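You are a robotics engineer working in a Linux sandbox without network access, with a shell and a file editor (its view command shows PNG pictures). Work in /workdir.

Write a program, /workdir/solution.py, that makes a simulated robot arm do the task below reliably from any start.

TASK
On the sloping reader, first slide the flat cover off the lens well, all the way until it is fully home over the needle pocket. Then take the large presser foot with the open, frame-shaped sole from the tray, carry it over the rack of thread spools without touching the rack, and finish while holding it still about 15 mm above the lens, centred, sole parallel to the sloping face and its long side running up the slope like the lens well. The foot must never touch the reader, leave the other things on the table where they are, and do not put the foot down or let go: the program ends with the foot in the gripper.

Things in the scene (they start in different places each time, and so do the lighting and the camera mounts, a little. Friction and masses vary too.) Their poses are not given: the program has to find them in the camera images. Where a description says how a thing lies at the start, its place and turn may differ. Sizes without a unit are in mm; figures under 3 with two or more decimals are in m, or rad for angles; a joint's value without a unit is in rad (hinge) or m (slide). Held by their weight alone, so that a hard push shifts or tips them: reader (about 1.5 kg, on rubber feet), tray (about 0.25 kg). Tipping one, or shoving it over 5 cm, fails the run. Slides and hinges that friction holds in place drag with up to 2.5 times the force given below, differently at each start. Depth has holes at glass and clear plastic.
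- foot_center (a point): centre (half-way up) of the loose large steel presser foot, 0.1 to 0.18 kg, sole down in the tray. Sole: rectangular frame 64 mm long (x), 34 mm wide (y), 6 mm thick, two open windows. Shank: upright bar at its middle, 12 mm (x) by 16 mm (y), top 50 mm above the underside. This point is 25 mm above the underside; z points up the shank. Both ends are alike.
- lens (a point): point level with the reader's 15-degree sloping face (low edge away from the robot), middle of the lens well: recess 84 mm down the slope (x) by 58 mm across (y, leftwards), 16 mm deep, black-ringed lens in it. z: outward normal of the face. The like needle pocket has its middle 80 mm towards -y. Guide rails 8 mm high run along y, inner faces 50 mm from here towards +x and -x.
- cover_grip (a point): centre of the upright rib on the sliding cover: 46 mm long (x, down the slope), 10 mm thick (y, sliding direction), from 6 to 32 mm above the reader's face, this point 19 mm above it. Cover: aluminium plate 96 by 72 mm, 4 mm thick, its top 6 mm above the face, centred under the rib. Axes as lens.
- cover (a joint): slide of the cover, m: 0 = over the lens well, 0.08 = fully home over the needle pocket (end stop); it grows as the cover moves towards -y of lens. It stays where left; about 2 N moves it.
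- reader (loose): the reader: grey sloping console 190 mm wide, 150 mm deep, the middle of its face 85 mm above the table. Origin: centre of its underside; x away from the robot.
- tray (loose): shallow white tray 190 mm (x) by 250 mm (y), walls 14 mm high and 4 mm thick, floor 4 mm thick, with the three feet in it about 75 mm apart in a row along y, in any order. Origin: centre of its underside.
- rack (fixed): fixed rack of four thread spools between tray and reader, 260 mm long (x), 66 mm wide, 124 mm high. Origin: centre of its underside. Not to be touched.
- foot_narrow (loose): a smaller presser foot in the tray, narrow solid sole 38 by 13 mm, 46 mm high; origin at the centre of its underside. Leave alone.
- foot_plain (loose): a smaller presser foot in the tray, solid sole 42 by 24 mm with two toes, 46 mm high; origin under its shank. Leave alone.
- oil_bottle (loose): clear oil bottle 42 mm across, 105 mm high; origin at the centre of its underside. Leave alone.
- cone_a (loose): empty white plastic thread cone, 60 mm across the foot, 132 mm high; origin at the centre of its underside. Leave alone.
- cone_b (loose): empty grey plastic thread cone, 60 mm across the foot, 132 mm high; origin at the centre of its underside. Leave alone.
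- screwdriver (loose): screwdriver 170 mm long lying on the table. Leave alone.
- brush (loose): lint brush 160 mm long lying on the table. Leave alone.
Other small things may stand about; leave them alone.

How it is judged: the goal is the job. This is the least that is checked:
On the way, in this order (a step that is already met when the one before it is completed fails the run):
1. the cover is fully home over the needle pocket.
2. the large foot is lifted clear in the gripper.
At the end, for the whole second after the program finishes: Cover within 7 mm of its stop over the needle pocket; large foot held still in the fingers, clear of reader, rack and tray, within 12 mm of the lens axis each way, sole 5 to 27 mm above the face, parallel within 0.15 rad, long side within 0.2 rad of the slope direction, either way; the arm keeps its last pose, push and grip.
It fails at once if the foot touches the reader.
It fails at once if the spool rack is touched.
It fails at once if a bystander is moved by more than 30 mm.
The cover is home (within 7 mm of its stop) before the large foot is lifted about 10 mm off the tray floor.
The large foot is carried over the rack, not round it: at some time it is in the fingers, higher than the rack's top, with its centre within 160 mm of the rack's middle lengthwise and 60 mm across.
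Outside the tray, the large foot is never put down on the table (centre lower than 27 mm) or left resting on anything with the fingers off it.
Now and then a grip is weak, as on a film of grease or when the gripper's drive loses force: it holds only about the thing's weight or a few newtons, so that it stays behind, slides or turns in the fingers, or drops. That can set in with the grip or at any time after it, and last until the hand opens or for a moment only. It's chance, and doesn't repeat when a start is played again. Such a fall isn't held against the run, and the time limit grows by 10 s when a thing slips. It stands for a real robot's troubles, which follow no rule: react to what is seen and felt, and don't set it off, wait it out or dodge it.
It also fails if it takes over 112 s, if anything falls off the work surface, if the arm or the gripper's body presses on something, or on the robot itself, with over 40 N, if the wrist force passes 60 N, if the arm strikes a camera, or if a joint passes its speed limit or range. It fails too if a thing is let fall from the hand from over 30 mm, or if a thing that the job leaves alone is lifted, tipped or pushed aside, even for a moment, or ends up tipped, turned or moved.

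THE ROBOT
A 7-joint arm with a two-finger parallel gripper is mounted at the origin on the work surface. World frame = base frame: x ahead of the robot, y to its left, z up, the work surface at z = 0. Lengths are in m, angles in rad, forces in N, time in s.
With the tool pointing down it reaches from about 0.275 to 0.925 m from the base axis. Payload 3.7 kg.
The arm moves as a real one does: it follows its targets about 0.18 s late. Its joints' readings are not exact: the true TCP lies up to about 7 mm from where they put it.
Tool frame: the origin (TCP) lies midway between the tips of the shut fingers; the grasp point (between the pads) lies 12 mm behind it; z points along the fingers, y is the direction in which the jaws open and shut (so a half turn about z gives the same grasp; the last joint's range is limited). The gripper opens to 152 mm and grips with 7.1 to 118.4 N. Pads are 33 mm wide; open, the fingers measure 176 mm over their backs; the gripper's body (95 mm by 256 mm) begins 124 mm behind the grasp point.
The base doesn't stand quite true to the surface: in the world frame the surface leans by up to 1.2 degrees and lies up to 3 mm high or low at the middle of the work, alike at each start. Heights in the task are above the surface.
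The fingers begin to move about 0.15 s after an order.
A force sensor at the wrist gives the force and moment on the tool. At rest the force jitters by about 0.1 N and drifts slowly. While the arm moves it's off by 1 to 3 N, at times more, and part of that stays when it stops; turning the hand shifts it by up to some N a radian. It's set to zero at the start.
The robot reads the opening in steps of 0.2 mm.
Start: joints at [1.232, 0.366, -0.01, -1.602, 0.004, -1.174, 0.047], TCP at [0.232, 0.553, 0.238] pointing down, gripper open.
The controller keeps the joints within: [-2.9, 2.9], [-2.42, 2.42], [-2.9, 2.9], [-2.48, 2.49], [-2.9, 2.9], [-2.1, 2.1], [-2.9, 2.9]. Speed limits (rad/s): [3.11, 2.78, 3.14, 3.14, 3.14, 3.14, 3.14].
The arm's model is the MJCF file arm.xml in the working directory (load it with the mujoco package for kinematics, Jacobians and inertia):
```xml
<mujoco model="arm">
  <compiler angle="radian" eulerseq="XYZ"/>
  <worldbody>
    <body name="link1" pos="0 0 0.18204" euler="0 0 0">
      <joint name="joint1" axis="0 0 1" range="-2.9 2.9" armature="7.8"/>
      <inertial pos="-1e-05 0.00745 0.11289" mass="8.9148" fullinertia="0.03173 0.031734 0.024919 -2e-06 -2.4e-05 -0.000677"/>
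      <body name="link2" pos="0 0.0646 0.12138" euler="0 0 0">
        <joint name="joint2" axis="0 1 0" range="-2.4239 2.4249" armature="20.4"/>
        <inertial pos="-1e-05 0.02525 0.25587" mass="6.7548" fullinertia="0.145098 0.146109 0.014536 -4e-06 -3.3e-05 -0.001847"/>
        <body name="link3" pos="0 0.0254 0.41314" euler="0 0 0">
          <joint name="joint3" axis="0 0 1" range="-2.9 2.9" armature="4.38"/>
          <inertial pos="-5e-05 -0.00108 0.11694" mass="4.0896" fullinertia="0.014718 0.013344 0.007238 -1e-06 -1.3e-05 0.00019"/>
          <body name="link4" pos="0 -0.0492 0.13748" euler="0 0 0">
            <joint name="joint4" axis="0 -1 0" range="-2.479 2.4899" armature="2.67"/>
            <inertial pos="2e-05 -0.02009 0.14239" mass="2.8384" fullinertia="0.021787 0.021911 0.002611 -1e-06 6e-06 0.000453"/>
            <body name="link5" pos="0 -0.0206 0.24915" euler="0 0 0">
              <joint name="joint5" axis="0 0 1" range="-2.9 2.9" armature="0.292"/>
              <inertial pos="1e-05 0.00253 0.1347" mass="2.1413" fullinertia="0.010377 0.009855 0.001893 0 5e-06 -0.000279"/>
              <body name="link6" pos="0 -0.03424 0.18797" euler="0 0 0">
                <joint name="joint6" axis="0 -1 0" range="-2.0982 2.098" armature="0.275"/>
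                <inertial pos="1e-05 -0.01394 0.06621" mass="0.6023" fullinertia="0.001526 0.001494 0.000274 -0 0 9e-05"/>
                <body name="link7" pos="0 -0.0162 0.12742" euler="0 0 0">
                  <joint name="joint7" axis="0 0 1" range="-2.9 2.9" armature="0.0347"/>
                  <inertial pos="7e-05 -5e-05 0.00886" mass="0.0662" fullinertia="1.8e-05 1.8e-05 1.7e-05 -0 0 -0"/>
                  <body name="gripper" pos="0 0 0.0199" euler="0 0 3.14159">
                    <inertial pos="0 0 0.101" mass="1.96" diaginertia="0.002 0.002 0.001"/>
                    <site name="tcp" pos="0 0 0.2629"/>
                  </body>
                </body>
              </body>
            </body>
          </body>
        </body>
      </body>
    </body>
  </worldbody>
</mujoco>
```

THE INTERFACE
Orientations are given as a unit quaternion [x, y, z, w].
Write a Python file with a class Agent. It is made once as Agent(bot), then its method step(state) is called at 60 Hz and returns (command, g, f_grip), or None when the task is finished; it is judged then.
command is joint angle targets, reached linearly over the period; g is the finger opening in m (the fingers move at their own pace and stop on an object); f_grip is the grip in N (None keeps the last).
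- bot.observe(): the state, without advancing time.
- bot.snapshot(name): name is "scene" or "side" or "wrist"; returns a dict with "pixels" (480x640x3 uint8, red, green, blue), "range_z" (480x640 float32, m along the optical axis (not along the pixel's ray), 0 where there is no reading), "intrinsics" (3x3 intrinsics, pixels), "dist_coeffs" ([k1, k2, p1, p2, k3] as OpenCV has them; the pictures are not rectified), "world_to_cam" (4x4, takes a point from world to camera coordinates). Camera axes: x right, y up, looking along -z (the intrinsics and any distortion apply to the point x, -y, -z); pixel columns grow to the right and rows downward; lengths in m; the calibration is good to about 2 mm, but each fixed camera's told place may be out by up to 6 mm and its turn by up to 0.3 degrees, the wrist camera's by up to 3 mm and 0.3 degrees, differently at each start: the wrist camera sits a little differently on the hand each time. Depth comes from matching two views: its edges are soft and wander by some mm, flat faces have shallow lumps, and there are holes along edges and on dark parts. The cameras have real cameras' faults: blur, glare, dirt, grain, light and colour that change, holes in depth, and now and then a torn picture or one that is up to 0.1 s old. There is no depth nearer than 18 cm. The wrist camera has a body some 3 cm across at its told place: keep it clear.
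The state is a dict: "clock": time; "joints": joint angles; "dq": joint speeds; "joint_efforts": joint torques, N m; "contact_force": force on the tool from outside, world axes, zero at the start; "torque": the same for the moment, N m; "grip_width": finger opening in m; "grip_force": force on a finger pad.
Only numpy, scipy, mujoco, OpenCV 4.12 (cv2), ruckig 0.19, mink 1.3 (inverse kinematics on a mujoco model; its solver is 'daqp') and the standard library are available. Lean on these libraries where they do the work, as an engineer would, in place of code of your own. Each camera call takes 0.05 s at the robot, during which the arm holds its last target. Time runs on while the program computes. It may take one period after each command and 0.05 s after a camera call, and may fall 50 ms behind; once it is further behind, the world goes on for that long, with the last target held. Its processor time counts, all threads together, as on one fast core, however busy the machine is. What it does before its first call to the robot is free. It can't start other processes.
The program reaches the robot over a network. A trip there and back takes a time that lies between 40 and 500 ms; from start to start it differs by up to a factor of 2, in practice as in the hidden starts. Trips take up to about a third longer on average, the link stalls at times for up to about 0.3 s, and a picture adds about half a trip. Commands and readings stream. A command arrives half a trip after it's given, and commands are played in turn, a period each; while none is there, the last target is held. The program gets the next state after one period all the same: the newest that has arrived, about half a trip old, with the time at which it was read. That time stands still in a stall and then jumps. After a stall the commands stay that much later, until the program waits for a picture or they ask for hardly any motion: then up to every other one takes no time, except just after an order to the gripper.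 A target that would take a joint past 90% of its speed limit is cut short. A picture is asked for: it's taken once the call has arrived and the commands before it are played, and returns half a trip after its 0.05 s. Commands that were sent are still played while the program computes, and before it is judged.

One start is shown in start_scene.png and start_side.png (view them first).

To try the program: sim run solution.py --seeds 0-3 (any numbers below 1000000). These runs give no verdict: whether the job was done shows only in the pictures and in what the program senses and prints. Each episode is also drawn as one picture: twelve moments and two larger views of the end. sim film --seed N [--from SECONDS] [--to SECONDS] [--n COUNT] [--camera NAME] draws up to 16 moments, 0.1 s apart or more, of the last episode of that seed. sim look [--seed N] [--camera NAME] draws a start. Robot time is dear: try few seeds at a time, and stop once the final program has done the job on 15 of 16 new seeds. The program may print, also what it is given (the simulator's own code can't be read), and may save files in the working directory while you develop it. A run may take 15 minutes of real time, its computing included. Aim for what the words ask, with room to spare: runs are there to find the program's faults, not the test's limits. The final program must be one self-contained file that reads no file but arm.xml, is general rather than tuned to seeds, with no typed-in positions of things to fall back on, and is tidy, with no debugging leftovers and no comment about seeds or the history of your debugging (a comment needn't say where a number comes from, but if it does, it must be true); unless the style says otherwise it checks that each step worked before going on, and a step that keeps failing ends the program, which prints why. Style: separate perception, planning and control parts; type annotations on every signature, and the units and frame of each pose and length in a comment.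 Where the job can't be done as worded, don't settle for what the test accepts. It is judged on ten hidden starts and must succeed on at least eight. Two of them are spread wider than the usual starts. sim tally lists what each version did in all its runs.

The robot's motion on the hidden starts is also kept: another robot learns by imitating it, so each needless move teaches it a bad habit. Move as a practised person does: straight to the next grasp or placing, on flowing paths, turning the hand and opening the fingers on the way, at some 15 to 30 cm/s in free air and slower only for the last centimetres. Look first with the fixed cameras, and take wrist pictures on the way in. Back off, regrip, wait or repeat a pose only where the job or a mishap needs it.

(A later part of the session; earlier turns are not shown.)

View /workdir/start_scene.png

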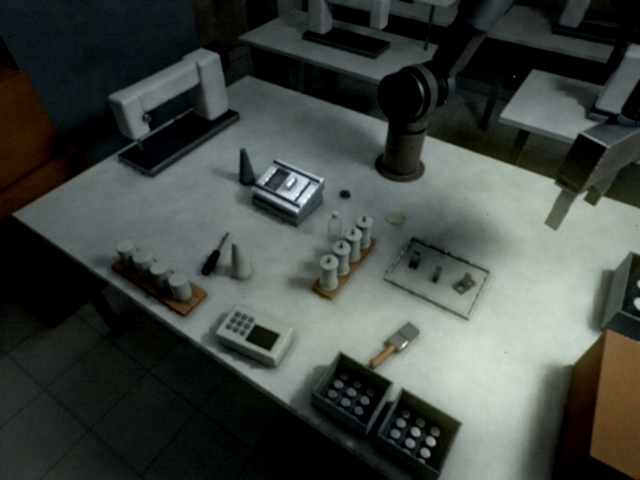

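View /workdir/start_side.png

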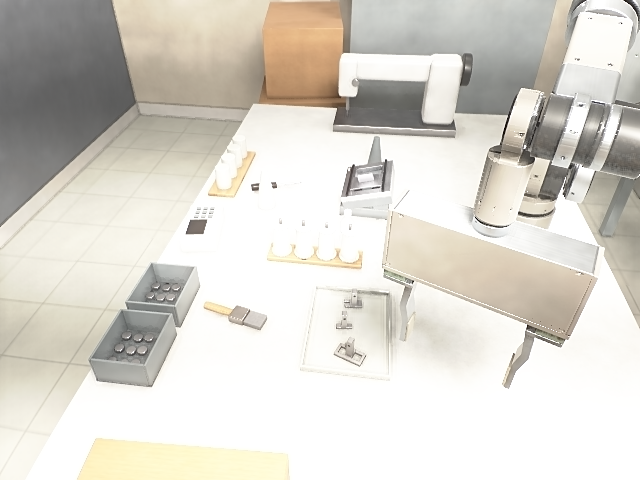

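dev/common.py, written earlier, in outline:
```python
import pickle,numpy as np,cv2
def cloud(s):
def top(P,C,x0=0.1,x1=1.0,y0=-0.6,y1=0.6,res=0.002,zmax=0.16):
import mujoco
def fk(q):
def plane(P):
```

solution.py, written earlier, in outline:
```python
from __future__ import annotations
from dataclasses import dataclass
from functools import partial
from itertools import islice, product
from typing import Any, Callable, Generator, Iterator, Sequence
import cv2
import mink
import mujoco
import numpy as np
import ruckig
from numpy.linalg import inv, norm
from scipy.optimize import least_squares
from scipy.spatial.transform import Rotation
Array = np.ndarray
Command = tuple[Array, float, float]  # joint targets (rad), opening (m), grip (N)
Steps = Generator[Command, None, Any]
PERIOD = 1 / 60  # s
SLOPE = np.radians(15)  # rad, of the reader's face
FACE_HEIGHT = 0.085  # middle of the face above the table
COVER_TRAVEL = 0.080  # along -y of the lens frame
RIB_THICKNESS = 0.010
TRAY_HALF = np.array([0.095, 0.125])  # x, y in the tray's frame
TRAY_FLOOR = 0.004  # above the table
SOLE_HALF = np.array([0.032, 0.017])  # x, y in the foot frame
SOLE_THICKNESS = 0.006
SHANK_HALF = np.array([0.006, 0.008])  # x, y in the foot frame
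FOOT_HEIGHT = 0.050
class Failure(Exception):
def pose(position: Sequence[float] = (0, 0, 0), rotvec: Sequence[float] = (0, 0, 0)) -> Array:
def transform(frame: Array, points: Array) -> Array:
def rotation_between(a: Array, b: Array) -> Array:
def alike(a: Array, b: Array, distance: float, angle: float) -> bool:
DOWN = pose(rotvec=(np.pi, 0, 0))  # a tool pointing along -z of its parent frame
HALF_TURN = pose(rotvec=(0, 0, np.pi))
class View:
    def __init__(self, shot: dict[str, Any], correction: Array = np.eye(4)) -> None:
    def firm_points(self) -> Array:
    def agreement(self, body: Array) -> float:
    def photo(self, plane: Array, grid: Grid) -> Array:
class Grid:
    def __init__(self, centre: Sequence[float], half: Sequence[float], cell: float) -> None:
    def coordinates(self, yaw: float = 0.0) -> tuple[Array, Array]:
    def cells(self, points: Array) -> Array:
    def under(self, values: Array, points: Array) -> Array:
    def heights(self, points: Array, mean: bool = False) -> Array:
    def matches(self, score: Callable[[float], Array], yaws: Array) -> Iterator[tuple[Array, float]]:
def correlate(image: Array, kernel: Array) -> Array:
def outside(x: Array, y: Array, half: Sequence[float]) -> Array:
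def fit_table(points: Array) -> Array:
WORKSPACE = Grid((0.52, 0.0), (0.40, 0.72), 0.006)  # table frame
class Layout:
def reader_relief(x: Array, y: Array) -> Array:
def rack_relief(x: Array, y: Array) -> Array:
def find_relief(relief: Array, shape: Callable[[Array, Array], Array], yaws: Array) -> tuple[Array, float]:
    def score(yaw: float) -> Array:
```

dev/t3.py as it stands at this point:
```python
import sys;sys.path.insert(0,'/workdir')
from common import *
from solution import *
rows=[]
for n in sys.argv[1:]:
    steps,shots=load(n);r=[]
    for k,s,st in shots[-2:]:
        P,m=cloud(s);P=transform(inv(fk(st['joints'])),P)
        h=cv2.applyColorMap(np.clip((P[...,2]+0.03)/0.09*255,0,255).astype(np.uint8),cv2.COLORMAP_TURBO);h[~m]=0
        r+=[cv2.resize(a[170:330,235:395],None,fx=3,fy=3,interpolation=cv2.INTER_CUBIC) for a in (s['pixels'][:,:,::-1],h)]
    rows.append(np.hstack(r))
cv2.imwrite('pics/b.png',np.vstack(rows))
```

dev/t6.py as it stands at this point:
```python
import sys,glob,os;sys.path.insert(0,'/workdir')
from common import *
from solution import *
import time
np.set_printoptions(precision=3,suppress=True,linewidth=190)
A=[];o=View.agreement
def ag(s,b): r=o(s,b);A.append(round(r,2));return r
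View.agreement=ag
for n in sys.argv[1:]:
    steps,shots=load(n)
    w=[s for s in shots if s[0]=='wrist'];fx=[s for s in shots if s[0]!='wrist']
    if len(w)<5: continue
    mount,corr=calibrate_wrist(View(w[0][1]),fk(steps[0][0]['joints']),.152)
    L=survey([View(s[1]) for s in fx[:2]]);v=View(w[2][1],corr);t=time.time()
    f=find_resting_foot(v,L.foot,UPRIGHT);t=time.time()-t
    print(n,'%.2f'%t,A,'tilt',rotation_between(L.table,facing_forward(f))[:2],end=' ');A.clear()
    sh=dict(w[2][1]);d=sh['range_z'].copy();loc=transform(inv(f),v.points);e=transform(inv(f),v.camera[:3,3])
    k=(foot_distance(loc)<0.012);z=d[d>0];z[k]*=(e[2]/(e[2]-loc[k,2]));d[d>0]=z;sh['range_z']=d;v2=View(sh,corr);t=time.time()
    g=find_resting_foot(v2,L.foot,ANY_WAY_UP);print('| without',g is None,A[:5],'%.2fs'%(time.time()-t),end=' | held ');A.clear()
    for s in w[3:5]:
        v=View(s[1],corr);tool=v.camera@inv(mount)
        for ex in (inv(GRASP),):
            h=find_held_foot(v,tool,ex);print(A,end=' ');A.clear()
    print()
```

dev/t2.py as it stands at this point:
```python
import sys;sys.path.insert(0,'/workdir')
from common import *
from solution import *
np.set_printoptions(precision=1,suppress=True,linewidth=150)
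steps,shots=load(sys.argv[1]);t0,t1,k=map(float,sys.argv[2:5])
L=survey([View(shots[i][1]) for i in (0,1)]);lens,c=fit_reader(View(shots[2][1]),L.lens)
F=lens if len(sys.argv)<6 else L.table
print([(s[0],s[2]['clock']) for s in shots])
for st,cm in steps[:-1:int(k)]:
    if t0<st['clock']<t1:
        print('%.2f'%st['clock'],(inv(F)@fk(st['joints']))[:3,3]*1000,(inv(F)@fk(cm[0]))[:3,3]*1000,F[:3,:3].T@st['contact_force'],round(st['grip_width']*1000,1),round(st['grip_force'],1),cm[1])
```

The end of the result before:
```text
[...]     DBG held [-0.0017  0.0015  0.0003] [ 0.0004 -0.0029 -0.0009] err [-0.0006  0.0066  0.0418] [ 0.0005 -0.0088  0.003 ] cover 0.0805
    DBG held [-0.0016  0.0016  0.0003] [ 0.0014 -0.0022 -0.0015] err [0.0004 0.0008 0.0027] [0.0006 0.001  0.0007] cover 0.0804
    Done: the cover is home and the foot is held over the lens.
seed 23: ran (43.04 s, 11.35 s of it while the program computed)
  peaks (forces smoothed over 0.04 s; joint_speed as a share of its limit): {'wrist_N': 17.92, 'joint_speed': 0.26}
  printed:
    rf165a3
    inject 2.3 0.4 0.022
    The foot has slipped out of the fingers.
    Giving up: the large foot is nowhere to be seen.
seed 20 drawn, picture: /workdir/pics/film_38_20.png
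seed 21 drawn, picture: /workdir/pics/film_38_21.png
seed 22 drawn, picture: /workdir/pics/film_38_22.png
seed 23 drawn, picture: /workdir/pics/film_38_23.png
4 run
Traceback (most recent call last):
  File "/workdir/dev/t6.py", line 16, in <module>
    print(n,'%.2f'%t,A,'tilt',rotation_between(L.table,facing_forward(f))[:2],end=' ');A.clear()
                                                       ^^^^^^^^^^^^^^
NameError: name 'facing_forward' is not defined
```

```bash
cd /workdir; sed -i 's/facing_forward(f)/forwards(f)/' dev/t6.py; OMP_NUM_THREADS=1 python dev/t6.py $(ls data | grep '^r7[256]' | sed s/.pkl//) | cut -c1-90
cat > dev/t8.py <<'E'
import sys;sys.path.insert(0,'/workdir')
from common import *
from solution import *
rows=[]
for n in sys.argv[1:]:
    steps,shots=load(n);w=[s for s in shots if s[0]=='wrist'];r=[]
    L=survey([View(s[1]) for s in shots if s[0]!='wrist'][:2])
    k,s,st=w[3];v=View(s);H=np.zeros((480,640));H[v.depth>0]=transform(inv(L.table),v.points)[:,2]
    h=cv2.applyColorMap(np.clip(H/0.14*255+20,0,255).astype(np.uint8),cv2.COLORMAP_TURBO);h[~v.firm]=0
    rows.append(np.hstack([cv2.resize(a[:360],None,fx=1.5,fy=1.5) for a in (s['pixels'][:,:,::-1],h)]))
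cv2.imwrite('pics/b.png',np.vstack(rows))
E
python dev/t8.py r54730f rb43287 rf165a3
```

View /workdir/pics/b.png

```text
r752714 0.12 [0.94, 0.96] tilt [0.008 0.009] | without True [] 0.60s | held [0.92, 0.99] [
r752725 0.13 [0.89, 0.95] tilt [0.014 0.004] | without True [] 0.68s | held [0.82, 0.94] [
r756388 0.13 [0.92, 0.86] tilt [-0.01  -0.005] | without True [] 0.66s | held [0.87, 0.95]
r756405 0.20 [0.88, 0.96] tilt [-0.     0.004] | without True [] 1.02s | held [0.87, 0.96]
r756698 0.17 [0.86, 0.92] tilt [-0.004  0.004] | without True [] 0.65s | held [0.87, 0.99]
r756857 0.15 [0.91, 0.91] tilt [-0.002  0.005] | without True [] 0.68s | held [0.87, 0.96]
r760486 0.14 [0.88, 0.96] tilt [ 0.002 -0.002] | without True [] 0.70s | held [0.89, 0.98]
r760504 0.13 [0.89, 0.9] tilt [0.006 0.002] | without True [] 0.90s | held [0.91, 0.96] [0
r760850 0.17 [0.88, 0.98] tilt [-0.01   0.009] | without True [] 0.88s | held [0.96, 0.99]
r761217 0.17 [0.87, 0.95] tilt [-0.005  0.003] | without True [] 0.78s | held [0.93, 0.95]
```

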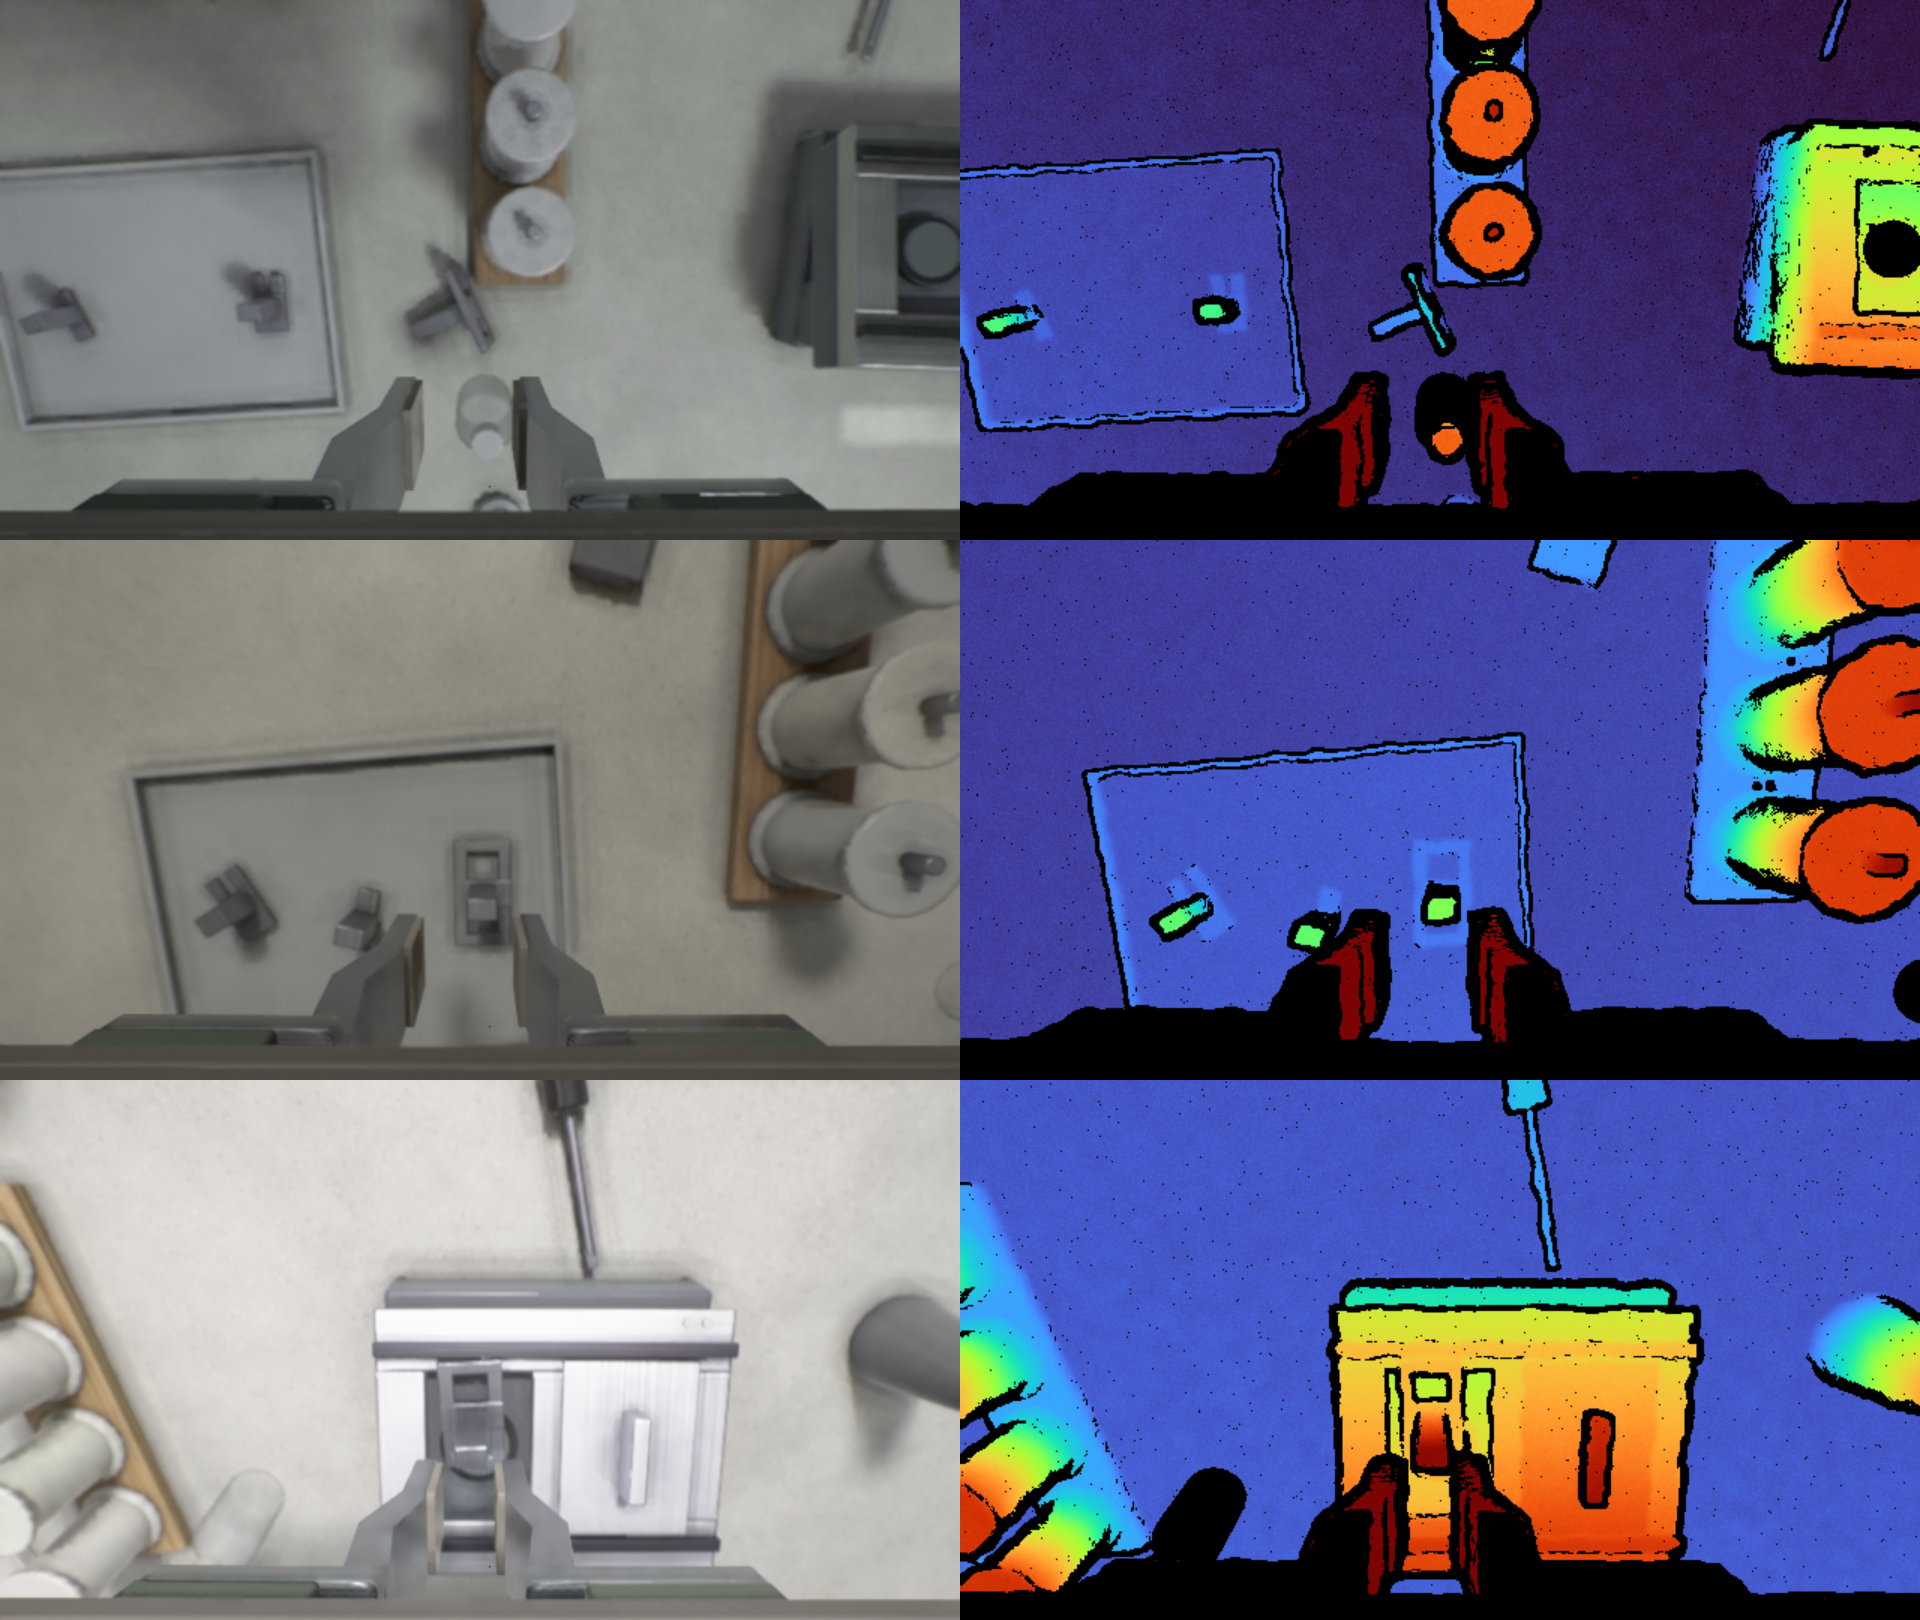

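```bash
cd /workdir; sed -i 's/L=survey(\[View(shots\[i\]\[1\]) for i in (0,1)\]);lens,c=fit_reader(View(shots\[2\]/L=survey([View(shots[i][1]) for i in (1,2)]);lens,c=fit_reader(View(shots[3]/' dev/t2.py; python dev/t2.py rb43287 12.6 17.5 5 t
```

```text
[('wrist', 0.375), ('scene', 0.9333), ('side', 1.4167), ('wrist', 5.6667), ('wrist', 11.575), ('wrist', 16.75), ('wrist', 22.1833), ('wrist', 23.6417)]
12.68 [511.3 290.2  70.4] [518.3 287.1  21.3] [-0.9  0.8 -0.1] 38.0 0.0 0.038
12.78 [515.6 290.   60. ] [518.3 287.1  21.3] [ 0.4  1.  -0.5] 38.0 0.0 0.0
12.86 [519.  290.4  52.8] [518.3 287.1  21.3] [2.2 0.4 1.2] 38.0 0.0 0.0
12.93 [519.7 289.6  45.7] [518.3 287.1  21.3] [-0.2  0.1  0.7] 38.0 0.0 0.0
13.02 [519.4 288.5  37.4] [518.3 287.1  21.3] [ 0.6 -0.8 -0. ] 38.0 0.0 0.0
13.10 [518.9 287.6  29.6] [518.3 287.1  21.3] [-0.2  0.5 -0.8] 38.0 0.0 0.0
13.18 [518.4 286.9  24.3] [518.3 287.1  21.3] [ 0.  -0.3 -1. ] 38.0 0.0 0.0
13.27 [518.4 286.7  22.2] [518.3 287.1  21.3] [-0.6 -0.3 -0.4] 36.3 0.0 0.0
13.30 [518.5 286.8  21.9] [518.3 287.1  21.3] [-0.1 -0.1 -0.2] 31.7 0.0 0.0
13.33 [518.6 286.8  21.9] [518.3 287.1  21.3] [ 0.3 -0.2 -0.2] 25.8 0.0 0.0
13.42 [518.8 286.9  21.8] [518.3 287.1  21.6] [-0.2 -0.3  2. ] 15.6 45.0 0.0
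13.59 [518.8 286.9  21.8] [518.3 287.2  25.1] [-0.2 -0.8  3.4] 15.9 33.7 0.0
13.59 [518.8 286.9  21.8] [518.2 287.3  30.1] [-0.2 -0.8  3.4] 15.9 33.7 0.0
13.66 [518.8 287.   21.7] [518.2 287.4  36.2] [ 0.3 -0.1  0.3] 15.9 4.7 0.0
13.84 [518.8 287.   21.7] [518.2 287.4  47.3] [0.2 0.1 0.1] 15.9 3.6 0.0
13.94 [518.8 287.   21.7] [518.2 287.3  64. ] [0.4 0.1 0.4] 15.9 3.6 0.0
14.03 [518.8 286.9  21.7] [518.2 287.3  85.8] [ 0.3 -0.   0.4] 15.9 3.6 0.0
14.08 [518.8 287.   21.7] [518.2 287.3 109.1] [ 0.7  0.2 -0. ] 15.9 3.6 0.0
14.17 [516.3 285.5  22. ] [518.3 286.2 132.4] [ 1.5 -0.2 -1.2] 15.9 3.6 0.0
14.24 [513.2 283.8  25.2] [518.7 280.5 154.7] [ 0.2  0.5 -0.9] 15.9 3.6 0.0
14.32 [512.  283.4  33.1] [519.3 269.5 172.7] [-1.6 -1.2 -1.1] 15.9 3.6 0.0
14.36 [512.6 284.   39.9] [520.4 252.  186.1] [ 0.2 -0.6 -2.7] 15.9 3.6 0.0
14.44 [514.1 285.6  56.9] [521.8 230.  193.2] [ 0.7 -0.7 -2.2] 10.6 0.0 0.0
14.57 [515.  286.4  90.1] [523.1 208.1 195. ] [-0.3  0.9  0.4] 0.7 0.0 0.0
14.68 [515.5 285.4 119.7] [524.2 191.1 195. ] [-1.3  0.8  0.7] 0.5 0.0 0.0
14.77 [516.3 280.9 141.8] [524.9 179.5 195. ] [-0.8  1.2  0.5] 0.5 0.0 0.0
14.85 [517.6 271.3 161.2] [525.2 173.4 195. ] [-0.5  3.4  1.9] 0.5 0.0 0.0
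14.89 [518.3 264.4 169.4] [525.3 172.3 195. ] [-1.1  3.3  2.1] 0.5 0.0 0.0
14.96 [519.2 251.2 179.7] [525.2 172.9 195. ] [-0.   2.5  1.8] 0.5 0.0 0.038
15.10 [521.6 217.  190.7] [524.4 177.8 195. ] [-0.1  0.3  1.2] 0.5 0.0 0.038
15.18 [522.5 199.1 192.3] [522.7 188.1 195. ] [-1.4 -2.  -0.4] 0.5 0.0 0.038
15.22 [522.8 193.6 192.5] [520.1 203.9 195. ] [ 0.1 -1.   0.4] 0.5 0.0 0.038
15.30 [523.1 183.  192.9] [516.7 224.9 194.2] [ 0.6 -0.8 -0.7] 0.5 0.0 0.038
15.39 [524.  176.2 193.7] [513.1 246.9 188.9] [ 0.2 -1.8  0.1] 0.5 0.0 0.038
15.47 [524.8 173.8 194.3] [510.2 264.9 178.3] [ 0.8 -1.   0.3] 0.5 0.0 0.038
15.57 [524.8 173.9 194.3] [508.  278.5 161.2] [ 0.7 -1.2  0.2] 14.5 0.0 0.038
15.69 [523.2 179.7 195.1] [506.8 285.7 140.5] [ 1.5 -2.   0.6] 34.7 0.0 0.038
15.77 [522.8 190.1 195.9] [506.5 287.9 121.8] [ 2.6 -1.1  1.4] 37.3 0.0 0.038
15.85 [521.8 207.7 196.6] [506.5 288.1 108.5] [ 1.5 -0.8  2.1] 38.0 0.0 0.038
15.91 [520.8 222.8 196.3] [506.5 288.1 100.7] [0.8 0.5 0.9] 38.0 0.0 0.038
15.99 [518.4 244.7 193.8] [506.5 288.1  98.4] [-1.1  1.1 -0.8] 38.0 0.0 0.038
16.08 [516.  265.1 186.5] [506.5 288.1  98.3] [-0.7  1.1  3. ] 38.0 0.0 0.038
16.17 [514.  279.2 172.2] [506.5 288.1  98.3] [0.1 2.5 0.6] 38.0 0.0 0.038
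16.98 [506.8 288.5  99.2] [506.6 288.   97.8] [ 0.3 -0.1  0.2] 38.0 0.0 0.038
17.07 [506.7 288.4  98.8] [508.2 287.5  93.1] [0.2 0.1 0.1] 38.0 0.0 0.038
17.15 [506.5 288.3  98.6] [511.4 286.4  83.2] [0.4 0.  0.3] 38.0 0.0 0.038
17.21 [506.5 288.3  98.5] [514.1 285.5  70.9] [0.2 0.1 0.2] 38.0 0.0 0.038
17.28 [506.5 288.2  98.4] [515.  285.2  61.5] [0.1 0.1 0.2] 38.0 0.0 0.038
17.40 [506.5 288.2  98.3] [515.1 285.1  53.2] [ 0.1 -0.   0.3] 38.0 0.0 0.038
17.48 [506.8 288.4  97.5] [515.1 285.2  44.8] [0.5 0.1 0.6] 38.0 0.0 0.038
```

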